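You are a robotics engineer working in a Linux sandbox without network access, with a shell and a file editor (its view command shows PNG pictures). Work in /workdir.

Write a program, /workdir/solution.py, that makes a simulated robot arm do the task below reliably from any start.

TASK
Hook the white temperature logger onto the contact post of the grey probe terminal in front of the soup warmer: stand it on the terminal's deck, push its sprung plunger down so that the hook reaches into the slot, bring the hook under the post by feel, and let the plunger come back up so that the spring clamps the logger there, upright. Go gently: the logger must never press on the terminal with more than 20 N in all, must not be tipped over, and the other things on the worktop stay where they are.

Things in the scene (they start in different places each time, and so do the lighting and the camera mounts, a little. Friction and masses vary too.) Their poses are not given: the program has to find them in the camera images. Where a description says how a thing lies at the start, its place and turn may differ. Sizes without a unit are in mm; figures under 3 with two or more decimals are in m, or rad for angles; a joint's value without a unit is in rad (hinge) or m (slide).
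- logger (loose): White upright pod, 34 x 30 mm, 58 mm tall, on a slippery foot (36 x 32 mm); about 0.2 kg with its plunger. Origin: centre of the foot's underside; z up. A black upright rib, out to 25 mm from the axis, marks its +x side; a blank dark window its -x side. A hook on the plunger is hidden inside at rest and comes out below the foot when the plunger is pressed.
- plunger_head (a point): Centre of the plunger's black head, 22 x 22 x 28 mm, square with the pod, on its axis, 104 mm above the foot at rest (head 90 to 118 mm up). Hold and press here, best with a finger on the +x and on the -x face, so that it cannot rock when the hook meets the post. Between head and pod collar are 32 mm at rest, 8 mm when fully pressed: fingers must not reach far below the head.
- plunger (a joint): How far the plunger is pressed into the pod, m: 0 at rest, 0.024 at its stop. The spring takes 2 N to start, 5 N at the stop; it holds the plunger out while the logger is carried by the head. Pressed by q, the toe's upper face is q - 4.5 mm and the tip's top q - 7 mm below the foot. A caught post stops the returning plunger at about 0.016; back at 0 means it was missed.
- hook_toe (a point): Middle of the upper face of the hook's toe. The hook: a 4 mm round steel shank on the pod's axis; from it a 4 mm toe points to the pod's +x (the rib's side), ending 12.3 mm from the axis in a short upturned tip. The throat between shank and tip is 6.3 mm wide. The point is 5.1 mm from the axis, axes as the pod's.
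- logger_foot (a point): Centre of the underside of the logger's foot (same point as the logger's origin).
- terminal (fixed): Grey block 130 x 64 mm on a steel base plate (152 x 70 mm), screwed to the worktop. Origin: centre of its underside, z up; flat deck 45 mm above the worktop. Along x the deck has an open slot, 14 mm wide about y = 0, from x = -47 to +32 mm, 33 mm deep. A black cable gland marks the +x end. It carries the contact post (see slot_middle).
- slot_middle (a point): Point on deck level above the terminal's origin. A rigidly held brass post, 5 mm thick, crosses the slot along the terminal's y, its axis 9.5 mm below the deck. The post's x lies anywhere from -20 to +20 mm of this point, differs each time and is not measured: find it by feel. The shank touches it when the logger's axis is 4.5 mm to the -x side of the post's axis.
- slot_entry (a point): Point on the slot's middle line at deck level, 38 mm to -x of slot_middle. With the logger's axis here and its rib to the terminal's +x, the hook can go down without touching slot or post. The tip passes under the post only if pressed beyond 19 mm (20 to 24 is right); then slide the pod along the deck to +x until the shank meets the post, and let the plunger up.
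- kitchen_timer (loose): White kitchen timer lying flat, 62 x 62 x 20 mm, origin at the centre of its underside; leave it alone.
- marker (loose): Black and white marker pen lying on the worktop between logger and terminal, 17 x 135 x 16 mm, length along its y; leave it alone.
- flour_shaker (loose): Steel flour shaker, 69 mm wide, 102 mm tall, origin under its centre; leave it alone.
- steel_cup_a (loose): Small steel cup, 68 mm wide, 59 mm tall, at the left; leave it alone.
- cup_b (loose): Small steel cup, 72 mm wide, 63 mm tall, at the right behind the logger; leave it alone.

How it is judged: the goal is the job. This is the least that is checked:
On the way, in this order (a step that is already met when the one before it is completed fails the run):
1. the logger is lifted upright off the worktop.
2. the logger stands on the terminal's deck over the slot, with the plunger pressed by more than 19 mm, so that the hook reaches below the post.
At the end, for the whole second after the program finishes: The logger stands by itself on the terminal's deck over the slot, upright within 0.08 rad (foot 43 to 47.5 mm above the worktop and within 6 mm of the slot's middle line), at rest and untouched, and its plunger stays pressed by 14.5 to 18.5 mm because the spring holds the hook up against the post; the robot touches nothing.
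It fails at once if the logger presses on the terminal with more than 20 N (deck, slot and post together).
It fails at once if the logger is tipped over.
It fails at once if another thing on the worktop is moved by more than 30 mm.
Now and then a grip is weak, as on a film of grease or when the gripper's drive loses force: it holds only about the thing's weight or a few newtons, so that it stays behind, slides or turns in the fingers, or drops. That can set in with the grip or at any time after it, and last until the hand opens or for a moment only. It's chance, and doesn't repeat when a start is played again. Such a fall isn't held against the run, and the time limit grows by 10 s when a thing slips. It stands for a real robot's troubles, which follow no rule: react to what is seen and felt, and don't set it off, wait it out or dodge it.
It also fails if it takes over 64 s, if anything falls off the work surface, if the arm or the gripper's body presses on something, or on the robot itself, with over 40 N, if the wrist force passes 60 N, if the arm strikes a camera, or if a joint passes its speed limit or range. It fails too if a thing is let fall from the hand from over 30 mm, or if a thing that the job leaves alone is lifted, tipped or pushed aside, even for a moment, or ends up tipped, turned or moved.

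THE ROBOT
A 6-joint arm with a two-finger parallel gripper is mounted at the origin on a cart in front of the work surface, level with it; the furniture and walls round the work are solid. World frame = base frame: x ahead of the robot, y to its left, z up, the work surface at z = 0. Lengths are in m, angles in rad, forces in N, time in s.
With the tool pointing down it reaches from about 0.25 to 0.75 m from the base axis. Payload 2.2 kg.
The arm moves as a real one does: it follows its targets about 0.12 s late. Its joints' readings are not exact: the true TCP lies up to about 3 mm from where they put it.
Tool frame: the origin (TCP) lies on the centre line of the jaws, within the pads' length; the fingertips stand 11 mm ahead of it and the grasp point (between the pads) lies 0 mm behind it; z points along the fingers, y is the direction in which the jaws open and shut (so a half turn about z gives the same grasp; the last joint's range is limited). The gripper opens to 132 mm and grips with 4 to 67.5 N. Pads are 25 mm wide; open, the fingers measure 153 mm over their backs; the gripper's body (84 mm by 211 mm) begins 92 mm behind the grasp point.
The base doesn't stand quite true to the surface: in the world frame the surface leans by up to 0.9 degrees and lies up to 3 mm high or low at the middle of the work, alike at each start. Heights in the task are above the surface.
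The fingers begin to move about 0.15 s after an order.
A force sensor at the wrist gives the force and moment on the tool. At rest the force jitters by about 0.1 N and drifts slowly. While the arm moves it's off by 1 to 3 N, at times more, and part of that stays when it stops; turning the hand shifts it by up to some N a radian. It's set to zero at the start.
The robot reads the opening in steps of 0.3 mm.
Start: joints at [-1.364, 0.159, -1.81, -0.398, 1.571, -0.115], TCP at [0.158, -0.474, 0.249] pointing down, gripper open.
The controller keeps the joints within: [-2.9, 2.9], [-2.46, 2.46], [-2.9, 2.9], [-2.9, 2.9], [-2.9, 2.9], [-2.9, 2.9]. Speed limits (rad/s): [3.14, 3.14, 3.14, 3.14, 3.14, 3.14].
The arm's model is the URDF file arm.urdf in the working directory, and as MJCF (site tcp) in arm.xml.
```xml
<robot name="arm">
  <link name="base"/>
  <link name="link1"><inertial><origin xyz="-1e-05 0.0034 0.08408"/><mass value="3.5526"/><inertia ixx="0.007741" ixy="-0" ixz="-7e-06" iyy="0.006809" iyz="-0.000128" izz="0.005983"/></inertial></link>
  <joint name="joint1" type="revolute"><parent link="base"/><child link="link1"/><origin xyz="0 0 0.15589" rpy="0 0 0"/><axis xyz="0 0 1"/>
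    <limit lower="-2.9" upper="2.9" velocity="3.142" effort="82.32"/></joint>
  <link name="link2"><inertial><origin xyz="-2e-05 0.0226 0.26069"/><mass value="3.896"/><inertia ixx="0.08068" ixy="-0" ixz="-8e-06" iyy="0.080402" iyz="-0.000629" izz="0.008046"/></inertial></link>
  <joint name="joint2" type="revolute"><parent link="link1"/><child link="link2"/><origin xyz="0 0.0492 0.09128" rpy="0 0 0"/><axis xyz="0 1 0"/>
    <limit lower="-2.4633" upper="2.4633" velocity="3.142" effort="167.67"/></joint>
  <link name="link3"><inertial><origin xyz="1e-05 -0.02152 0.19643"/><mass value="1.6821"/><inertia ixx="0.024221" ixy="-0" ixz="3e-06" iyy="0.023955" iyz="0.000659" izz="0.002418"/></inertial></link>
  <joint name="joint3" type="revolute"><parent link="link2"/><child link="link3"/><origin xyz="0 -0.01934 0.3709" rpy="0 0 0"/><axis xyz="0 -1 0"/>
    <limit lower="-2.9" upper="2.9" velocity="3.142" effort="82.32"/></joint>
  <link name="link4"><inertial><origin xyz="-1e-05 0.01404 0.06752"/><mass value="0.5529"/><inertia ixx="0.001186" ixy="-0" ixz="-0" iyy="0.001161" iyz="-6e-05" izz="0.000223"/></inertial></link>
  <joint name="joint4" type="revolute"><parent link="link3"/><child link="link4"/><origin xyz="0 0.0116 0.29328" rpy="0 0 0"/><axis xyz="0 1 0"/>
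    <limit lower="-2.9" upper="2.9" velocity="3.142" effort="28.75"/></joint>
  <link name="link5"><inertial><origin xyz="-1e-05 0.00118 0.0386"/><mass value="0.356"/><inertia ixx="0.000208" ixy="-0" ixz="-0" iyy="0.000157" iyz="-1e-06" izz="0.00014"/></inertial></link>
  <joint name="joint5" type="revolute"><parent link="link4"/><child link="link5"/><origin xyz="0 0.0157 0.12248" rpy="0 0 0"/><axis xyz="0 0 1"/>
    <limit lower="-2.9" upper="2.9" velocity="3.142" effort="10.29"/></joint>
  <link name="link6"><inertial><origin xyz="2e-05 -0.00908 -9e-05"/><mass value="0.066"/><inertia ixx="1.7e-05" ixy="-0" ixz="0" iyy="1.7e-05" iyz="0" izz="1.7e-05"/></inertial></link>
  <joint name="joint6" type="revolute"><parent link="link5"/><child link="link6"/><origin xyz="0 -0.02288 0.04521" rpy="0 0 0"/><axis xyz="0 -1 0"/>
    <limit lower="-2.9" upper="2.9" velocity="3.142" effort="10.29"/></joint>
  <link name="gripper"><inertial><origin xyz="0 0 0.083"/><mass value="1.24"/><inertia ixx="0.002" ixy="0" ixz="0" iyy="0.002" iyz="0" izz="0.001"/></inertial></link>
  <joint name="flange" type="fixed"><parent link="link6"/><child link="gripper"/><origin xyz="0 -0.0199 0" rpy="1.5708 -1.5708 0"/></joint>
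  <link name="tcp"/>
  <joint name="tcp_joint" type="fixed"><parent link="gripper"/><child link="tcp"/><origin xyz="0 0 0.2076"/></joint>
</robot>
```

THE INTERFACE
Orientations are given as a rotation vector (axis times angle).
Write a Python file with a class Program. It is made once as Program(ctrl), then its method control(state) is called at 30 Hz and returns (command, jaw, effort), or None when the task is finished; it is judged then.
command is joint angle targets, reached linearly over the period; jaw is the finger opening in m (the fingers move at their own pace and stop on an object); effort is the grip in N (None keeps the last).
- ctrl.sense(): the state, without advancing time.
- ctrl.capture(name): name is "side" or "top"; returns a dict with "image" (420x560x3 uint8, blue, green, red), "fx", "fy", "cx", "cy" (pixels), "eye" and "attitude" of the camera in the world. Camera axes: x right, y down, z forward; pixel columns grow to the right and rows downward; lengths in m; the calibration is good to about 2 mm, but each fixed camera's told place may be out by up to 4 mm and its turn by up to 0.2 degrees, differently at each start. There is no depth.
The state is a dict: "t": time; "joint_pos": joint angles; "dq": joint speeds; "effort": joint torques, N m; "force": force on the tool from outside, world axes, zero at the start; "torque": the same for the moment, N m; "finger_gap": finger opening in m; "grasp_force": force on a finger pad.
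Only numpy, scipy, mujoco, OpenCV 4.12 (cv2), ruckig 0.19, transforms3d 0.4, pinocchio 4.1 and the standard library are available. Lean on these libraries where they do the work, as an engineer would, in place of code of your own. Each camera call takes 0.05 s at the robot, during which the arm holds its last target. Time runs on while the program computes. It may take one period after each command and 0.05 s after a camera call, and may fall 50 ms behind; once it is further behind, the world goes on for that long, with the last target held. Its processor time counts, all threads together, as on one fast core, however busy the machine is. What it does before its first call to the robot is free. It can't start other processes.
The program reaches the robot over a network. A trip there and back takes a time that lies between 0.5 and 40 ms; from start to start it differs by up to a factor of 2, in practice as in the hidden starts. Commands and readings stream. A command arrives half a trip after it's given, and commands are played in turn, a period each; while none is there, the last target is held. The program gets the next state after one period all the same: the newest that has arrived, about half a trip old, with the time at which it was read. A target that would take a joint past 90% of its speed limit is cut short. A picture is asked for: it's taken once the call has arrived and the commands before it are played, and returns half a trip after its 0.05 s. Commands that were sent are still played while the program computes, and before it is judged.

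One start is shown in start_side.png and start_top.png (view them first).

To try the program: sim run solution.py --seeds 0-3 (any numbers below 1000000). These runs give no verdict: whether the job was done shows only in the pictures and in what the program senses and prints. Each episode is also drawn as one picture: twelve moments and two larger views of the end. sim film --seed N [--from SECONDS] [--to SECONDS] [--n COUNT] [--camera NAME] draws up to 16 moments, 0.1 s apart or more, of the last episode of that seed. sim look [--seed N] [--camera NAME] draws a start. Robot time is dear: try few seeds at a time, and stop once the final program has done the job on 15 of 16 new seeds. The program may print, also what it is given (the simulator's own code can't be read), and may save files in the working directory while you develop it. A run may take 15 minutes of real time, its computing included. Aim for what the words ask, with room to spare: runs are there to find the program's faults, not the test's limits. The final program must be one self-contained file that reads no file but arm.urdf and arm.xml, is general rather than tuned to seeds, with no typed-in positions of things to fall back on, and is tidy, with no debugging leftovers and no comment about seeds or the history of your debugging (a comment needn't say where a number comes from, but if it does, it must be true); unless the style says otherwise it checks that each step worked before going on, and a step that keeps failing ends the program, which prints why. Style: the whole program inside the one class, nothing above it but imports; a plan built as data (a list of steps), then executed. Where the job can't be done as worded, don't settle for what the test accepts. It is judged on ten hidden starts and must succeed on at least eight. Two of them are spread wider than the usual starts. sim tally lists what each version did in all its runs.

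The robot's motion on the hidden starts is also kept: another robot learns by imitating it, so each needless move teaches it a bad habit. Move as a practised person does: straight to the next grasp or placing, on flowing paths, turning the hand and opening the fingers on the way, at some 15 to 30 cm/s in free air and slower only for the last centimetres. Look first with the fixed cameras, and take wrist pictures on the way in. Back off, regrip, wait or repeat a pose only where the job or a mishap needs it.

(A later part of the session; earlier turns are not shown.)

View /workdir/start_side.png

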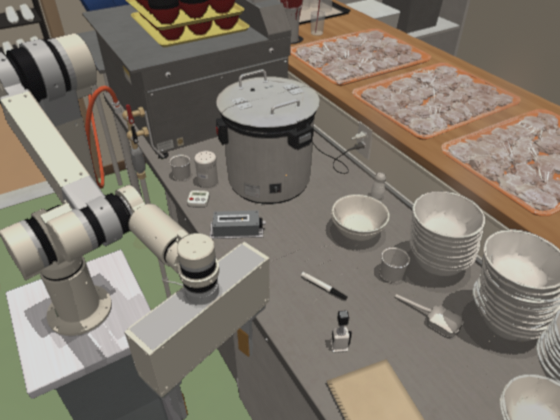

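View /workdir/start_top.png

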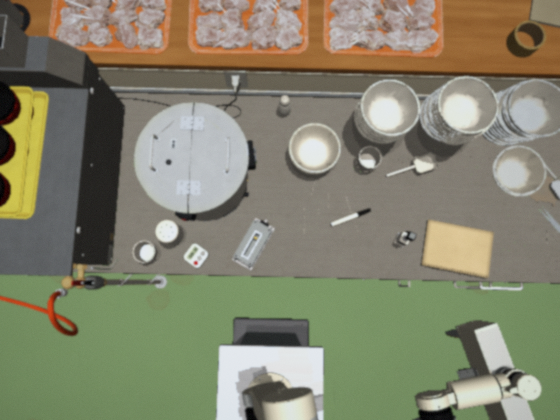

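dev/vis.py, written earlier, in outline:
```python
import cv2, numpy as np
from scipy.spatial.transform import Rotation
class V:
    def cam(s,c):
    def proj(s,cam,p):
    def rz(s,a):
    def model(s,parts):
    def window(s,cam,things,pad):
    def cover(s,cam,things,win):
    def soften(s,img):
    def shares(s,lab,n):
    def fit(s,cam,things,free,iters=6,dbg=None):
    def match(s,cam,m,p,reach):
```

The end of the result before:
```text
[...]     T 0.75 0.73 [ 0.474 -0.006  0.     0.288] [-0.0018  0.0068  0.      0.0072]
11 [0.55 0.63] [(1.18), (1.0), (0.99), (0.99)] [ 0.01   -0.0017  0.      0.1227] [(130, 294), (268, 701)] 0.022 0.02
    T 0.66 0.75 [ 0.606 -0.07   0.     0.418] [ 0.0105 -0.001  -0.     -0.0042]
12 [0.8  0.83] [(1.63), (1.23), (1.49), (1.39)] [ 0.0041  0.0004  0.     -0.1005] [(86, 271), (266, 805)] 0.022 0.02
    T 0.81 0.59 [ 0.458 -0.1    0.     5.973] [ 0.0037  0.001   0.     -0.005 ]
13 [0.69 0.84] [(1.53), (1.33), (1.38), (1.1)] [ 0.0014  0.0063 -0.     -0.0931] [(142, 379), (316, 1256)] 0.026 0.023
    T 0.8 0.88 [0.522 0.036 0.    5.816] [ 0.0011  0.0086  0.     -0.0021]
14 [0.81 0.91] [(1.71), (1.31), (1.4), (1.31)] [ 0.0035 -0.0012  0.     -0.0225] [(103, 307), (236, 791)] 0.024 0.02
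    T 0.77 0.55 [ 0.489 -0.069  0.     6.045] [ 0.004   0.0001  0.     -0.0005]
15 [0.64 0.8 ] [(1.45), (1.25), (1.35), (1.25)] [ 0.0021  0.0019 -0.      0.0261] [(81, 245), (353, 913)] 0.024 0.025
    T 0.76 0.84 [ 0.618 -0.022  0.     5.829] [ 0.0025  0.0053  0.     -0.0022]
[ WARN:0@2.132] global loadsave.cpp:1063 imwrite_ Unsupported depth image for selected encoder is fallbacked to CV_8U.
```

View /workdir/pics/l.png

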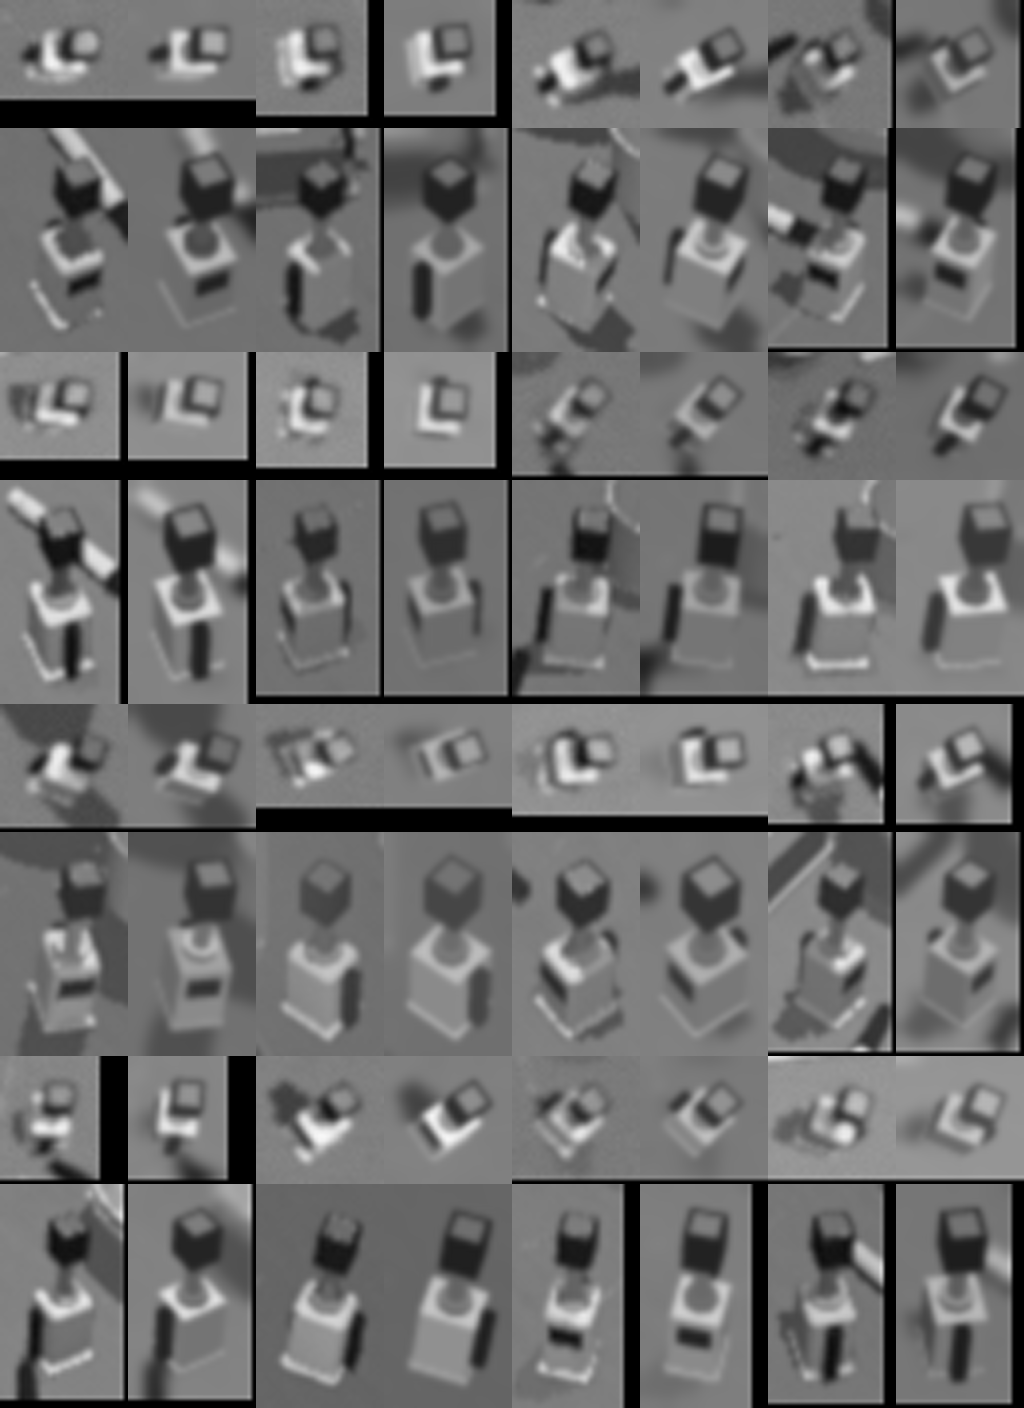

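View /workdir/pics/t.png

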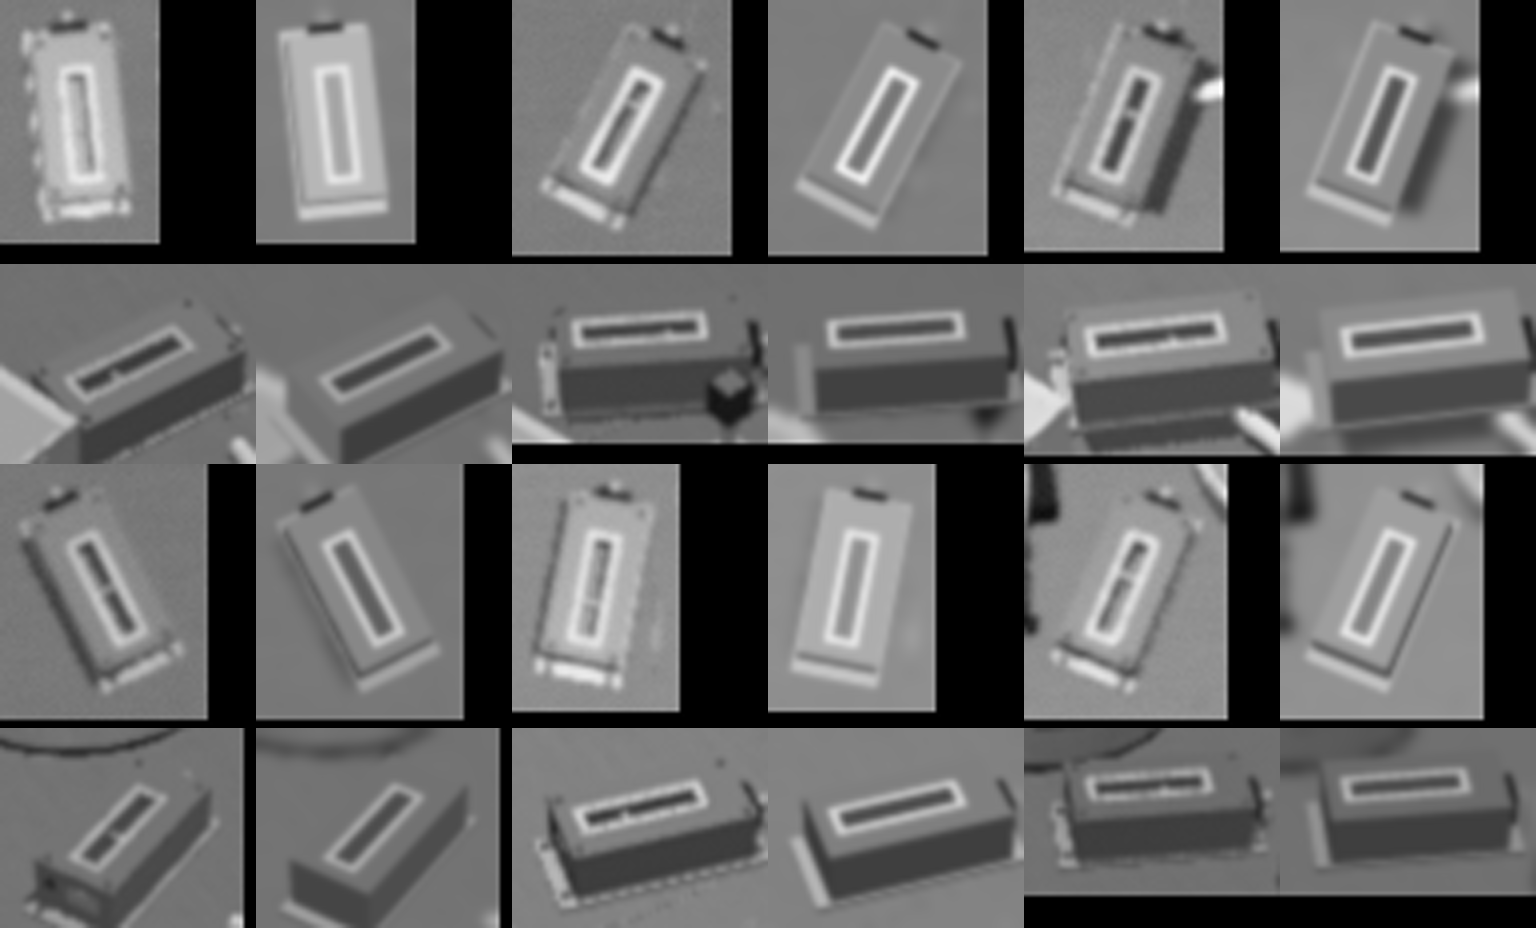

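```bash
cd /workdir; cat > dev/t2.py <<'E'
import pickle,glob,cv2,numpy as np,time,sys
sys.path.insert(0,'dev'); from vis import V
v=V(); v.FINE=6
D=[pickle.load(open(f,'rb')) for f in sorted(glob.glob('data/g*.pkl'))]; F=pickle.load(open('dev/fits.pkl','rb'))
def LG(p):
    return [(0,-p['fx'],p['fx'],-p['fy'],p['fy'],0,p['fz'],'foot','wall'),(1,-p['bx'],p['bx'],-p['by'],p['by'],p['fz'],p['bz'],'roof','wall'),
     (1,p['bx'],p['rx'],-p['ry'],p['ry'],p['r0'],p['r1'],'black','black'),(1,-p['bx']-.5,-p['bx'],-p['wy'],p['wy'],p['w0'],p['w1'],'black','black'),
     (2,-p['c'],p['c'],0,0,p['bz'],p['cz'],'collar','stem'),(3,-p['s'],p['s'],0,0,p['cz'],90,'stem','stem'),(4,-p['h'],p['h'],-p['h'],p['h'],p['h0'],p['h1'],'black','black'),(5,-p['k'],p['k'],-p['k'],p['k'],118,118,'cap','cap')]
pl=dict(fx=18,fy=16,fz=4,bx=17,by=15,bz=52,rx=25,ry=4,r0=6,r1=50,wy=10,w0=30,w1=44,c=10,cz=58,s=5,h=11,h0=90,h1=118,k=8.5,blur=.8)
def TG(p):
    return [(0,-76,76,-p['py'],p['py'],0,p['pz'],'plate','case'),(1,-p['bx'],p['bx'],-p['by'],p['by'],p['pz'],45,'deck','case'),(1,65,p['gx'],-p['gy'],p['gy'],p['g0'],p['g1'],'gland','gland'),
     (2,p['r0'],p['r1'],-p['ry'],p['ry'],45,45,'rim','rim'),(3,p['s0'],p['s1'],-p['sy'],p['sy'],45,45,'slot','slot')]
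pt=dict(py=35,pz=3,bx=65,by=32,gx=73,gy=13,g0=10,g1=36,r0=-53,r1=38,ry=13,s0=-47,s1=32,sy=7,blur=.8)
for G,p,o in((LG,pl,0),(TG,pt,2)):
    S=[[v.cam(d[n]),f[o+j],j] for i,(d,f) in enumerate(zip(D,F)) for j,n in enumerate(('top','side')) if not(o==2 and j==1 and i in(0,6,12,14))]
    for rnd in range(5):
        v.BLUR=p['blur']; m=v.model(G(p)); W=[]
        for s in S:
            s[1]=v.fit(s[0],[(m,s[1])],[(0,0),(0,1),(0,3)],4)[0][0]
            win=v.window(s[0],[(m,s[1])],5); lo,hi=win; img=s[0]['grey'][lo[1]:hi[1],lo[0]:hi[0]]; img=img/np.median(img)
            C=v.shares(*v.cover(s[0],[(m,s[1])],win)); out=(C[...,0]>.99).astype(np.float32)
            W.append((win,img,(cv2.GaussianBlur(img*out,(0,0),1.5)+1e-3)/(cv2.GaussianBlur(out,(0,0),1.5)+1e-3)))
        def cost(p,tones=None):
            v.BLUR=p['blur']; m=v.model(G(p)); c=0
            for s,(win,img,bg) in zip(S,W):
                C=v.shares(*v.cover(s[0],[(m,s[1])],win)); A=C[...,1:].reshape(img.size,-1); y=(img-C[...,0]*bg).ravel()
                t=np.linalg.solve(A.T@A+.5*np.eye(A.shape[1]),A.T@y+.5*m['tone']); c+=np.log1p(((y-A@t)/.15)**2).sum()
                if tones is not None: tones.append(t)
            return c
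        b=cost(p)
        for k in p:
            for sg in(1,-1):
                while True:
                    q=dict(p); q[k]=round(q[k]+sg*(.05 if k=='blur' else .5),2); c=cost(q)
                    if c<b-1: b=c; p[k]=q[k]
                    else: break
        print(round(b),p)
    T=[];cost(p,T);T=np.array(T);J=np.array([s[2] for s in S])
    for n,a,b in zip(m['names'],np.median(T[J==0],0),np.median(T[J==1],0)): print(n,round(a,2),round(b,2))
E
time OMP_NUM_THREADS=1 python dev/t2.py
cat > dev/t3.py <<'E'
import pickle,glob,cv2,numpy as np,sys
sys.path.insert(0,'dev'); from vis import V
v=V(); d=pickle.load(open(sorted(glob.glob('data/g*.pkl'))[5],'rb')); a=v.cam(d['top']); b=v.cam(d['side'])
cv2.imwrite('pics/a.png',np.vstack([cv2.resize(d[n]['image'],None,fx=2,fy=2) for n in('top','side')]))
E
python dev/t3.py
```

View /workdir/pics/a.png

```text
5833 {'fx': 18.5, 'fy': 16.5, 'fz': 5.5, 'bx': 16.5, 'by': 14.0, 'bz': 51.0, 'rx': 24.5, 'ry': 4, 'r0': 4.5, 'r1': 48.5, 'wy': 10.5, 'w0': 29.0, 'w1': 43.5, 'c': 9.5, 'cz': 62.0, 's': 0.0, 'h': 10.0, 'h0': 91.0, 'h1': 117.5, 'k': 8.5, 'blur': 0.85}
5449 {'fx': 18.5, 'fy': 16.0, 'fz': 5.0, 'bx': 16.5, 'by': 13.5, 'bz': 51.0, 'rx': 24.0, 'ry': 4, 'r0': 4.5, 'r1': 48.5, 'wy': 10.5, 'w0': 29.5, 'w1': 43.5, 'c': 9.5, 'cz': 63.0, 's': 0.0, 'h': 10.0, 'h0': 91.5, 'h1': 117.5, 'k': 8.5, 'blur': 0.85}
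5364 {'fx': 18.5, 'fy': 15.5, 'fz': 4.5, 'bx': 16.5, 'by': 13.5, 'bz': 51.0, 'rx': 24.0, 'ry': 3.5, 'r0': 4.5, 'r1': 49.0, 'wy': 10.5, 'w0': 30.0, 'w1': 43.5, 'c': 9.5, 'cz': 63.0, 's': 0.0, 'h': 10.0, 'h0': 92.0, 'h1': 117.5, 'k': 8.5, 'blur': 0.85}
5311 {'fx': 18.5, 'fy': 15.5, 'fz': 4.5, 'bx': 16.5, 'by': 13.5, 'bz': 51.0, 'rx': 24.0, 'ry': 3.5, 'r0': 4.5, 'r1': 49.0, 'wy': 10.5, 'w0': 30.0, 'w1': 43.5, 'c': 9.5, 'cz': 63.5, 's': 0.0, 'h': 10.0, 'h0': 92.0, 'h1': 117.5, 'k': 8.5, 'blur': 0.85}
5308 {'fx': 18.5, 'fy': 15.5, 'fz': 4.5, 'bx': 16.5, 'by': 13.5, 'bz': 51.0, 'rx': 24.0, 'ry': 3.5, 'r0': 4.5, 'r1': 49.0, 'wy': 10.5, 'w0': 30.0, 'w1': 43.5, 'c': 9.5, 'cz': 63.5, 's': 0.0, 'h': 10.0, 'h0': 92.0, 'h1': 117.5, 'k': 8.5, 'blur': 0.85}
('wall', 0) 1.0 1.0
('wall', 1) 1.0 1.0
('wall', 2) 1.0 1.0
('wall', 3) 1.0 1.0
('foot', 0) 1.38 1.77
('roof', 0) 1.7 1.69
('black', 0) 0.24 0.23
('stem', 0) 0.97 1.07
('collar', 0) 1.07 0.86
('cap', 0) 1.14 1.03
9044 {'py': 34.5, 'pz': 3, 'bx': 65, 'by': 32, 'gx': 73.5, 'gy': 14.5, 'g0': 10, 'g1': 32.5, 'r0': -53, 'r1': 37.5, 'ry': 13.5, 's0': -46.5, 's1': 31.5, 'sy': 6.5, 'blur': 0.9}
9102 {'py': 34.5, 'pz': 3, 'bx': 65.5, 'by': 32, 'gx': 73.5, 'gy': 15.0, 'g0': 10.5, 'g1': 31.5, 'r0': -53.5, 'r1': 37.5, 'ry': 13.5, 's0': -46.5, 's1': 31.5, 'sy': 6.5, 'blur': 0.9}
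9077 {'py': 34.5, 'pz': 3, 'bx': 65.5, 'by': 32, 'gx': 73.5, 'gy': 15.0, 'g0': 11.0, 'g1': 31.0, 'r0': -53.5, 'r1': 37.5, 'ry': 13.5, 's0': -46.5, 's1': 31.5, 'sy': 6.5, 'blur': 0.9}
9082 {'py': 34.5, 'pz': 3, 'bx': 65.5, 'by': 32, 'gx': 73.5, 'gy': 15.0, 'g0': 11.0, 'g1': 31.0, 'r0': -53.5, 'r1': 37.5, 'ry': 13.5, 's0': -46.5, 's1': 31.5, 'sy': 6.5, 'blur': 0.9}
9074 {'py': 34.5, 'pz': 3, 'bx': 65.5, 'by': 32, 'gx': 73.5, 'gy': 15.0, 'g0': 11.0, 'g1': 31.0, 'r0': -53.5, 'r1': 37.5, 'ry': 13.5, 's0': -46.5, 's1': 31.5, 'sy': 6.5, 'blur': 0.9}
('case', 0) 0.7 0.59
('case', 1) 0.7 0.7
('case', 2) 0.7 0.7
('case', 3) 0.67 0.58
('plate', 0) 1.5 1.35
('deck', 0) 1.19 1.0
('gland', 0) 0.11 0.13
('rim', 0) 1.75 1.67
('slot', 0) 0.93 0.57

real	0m9.892s
user	0m9.057s
sys	0m0.802s
```

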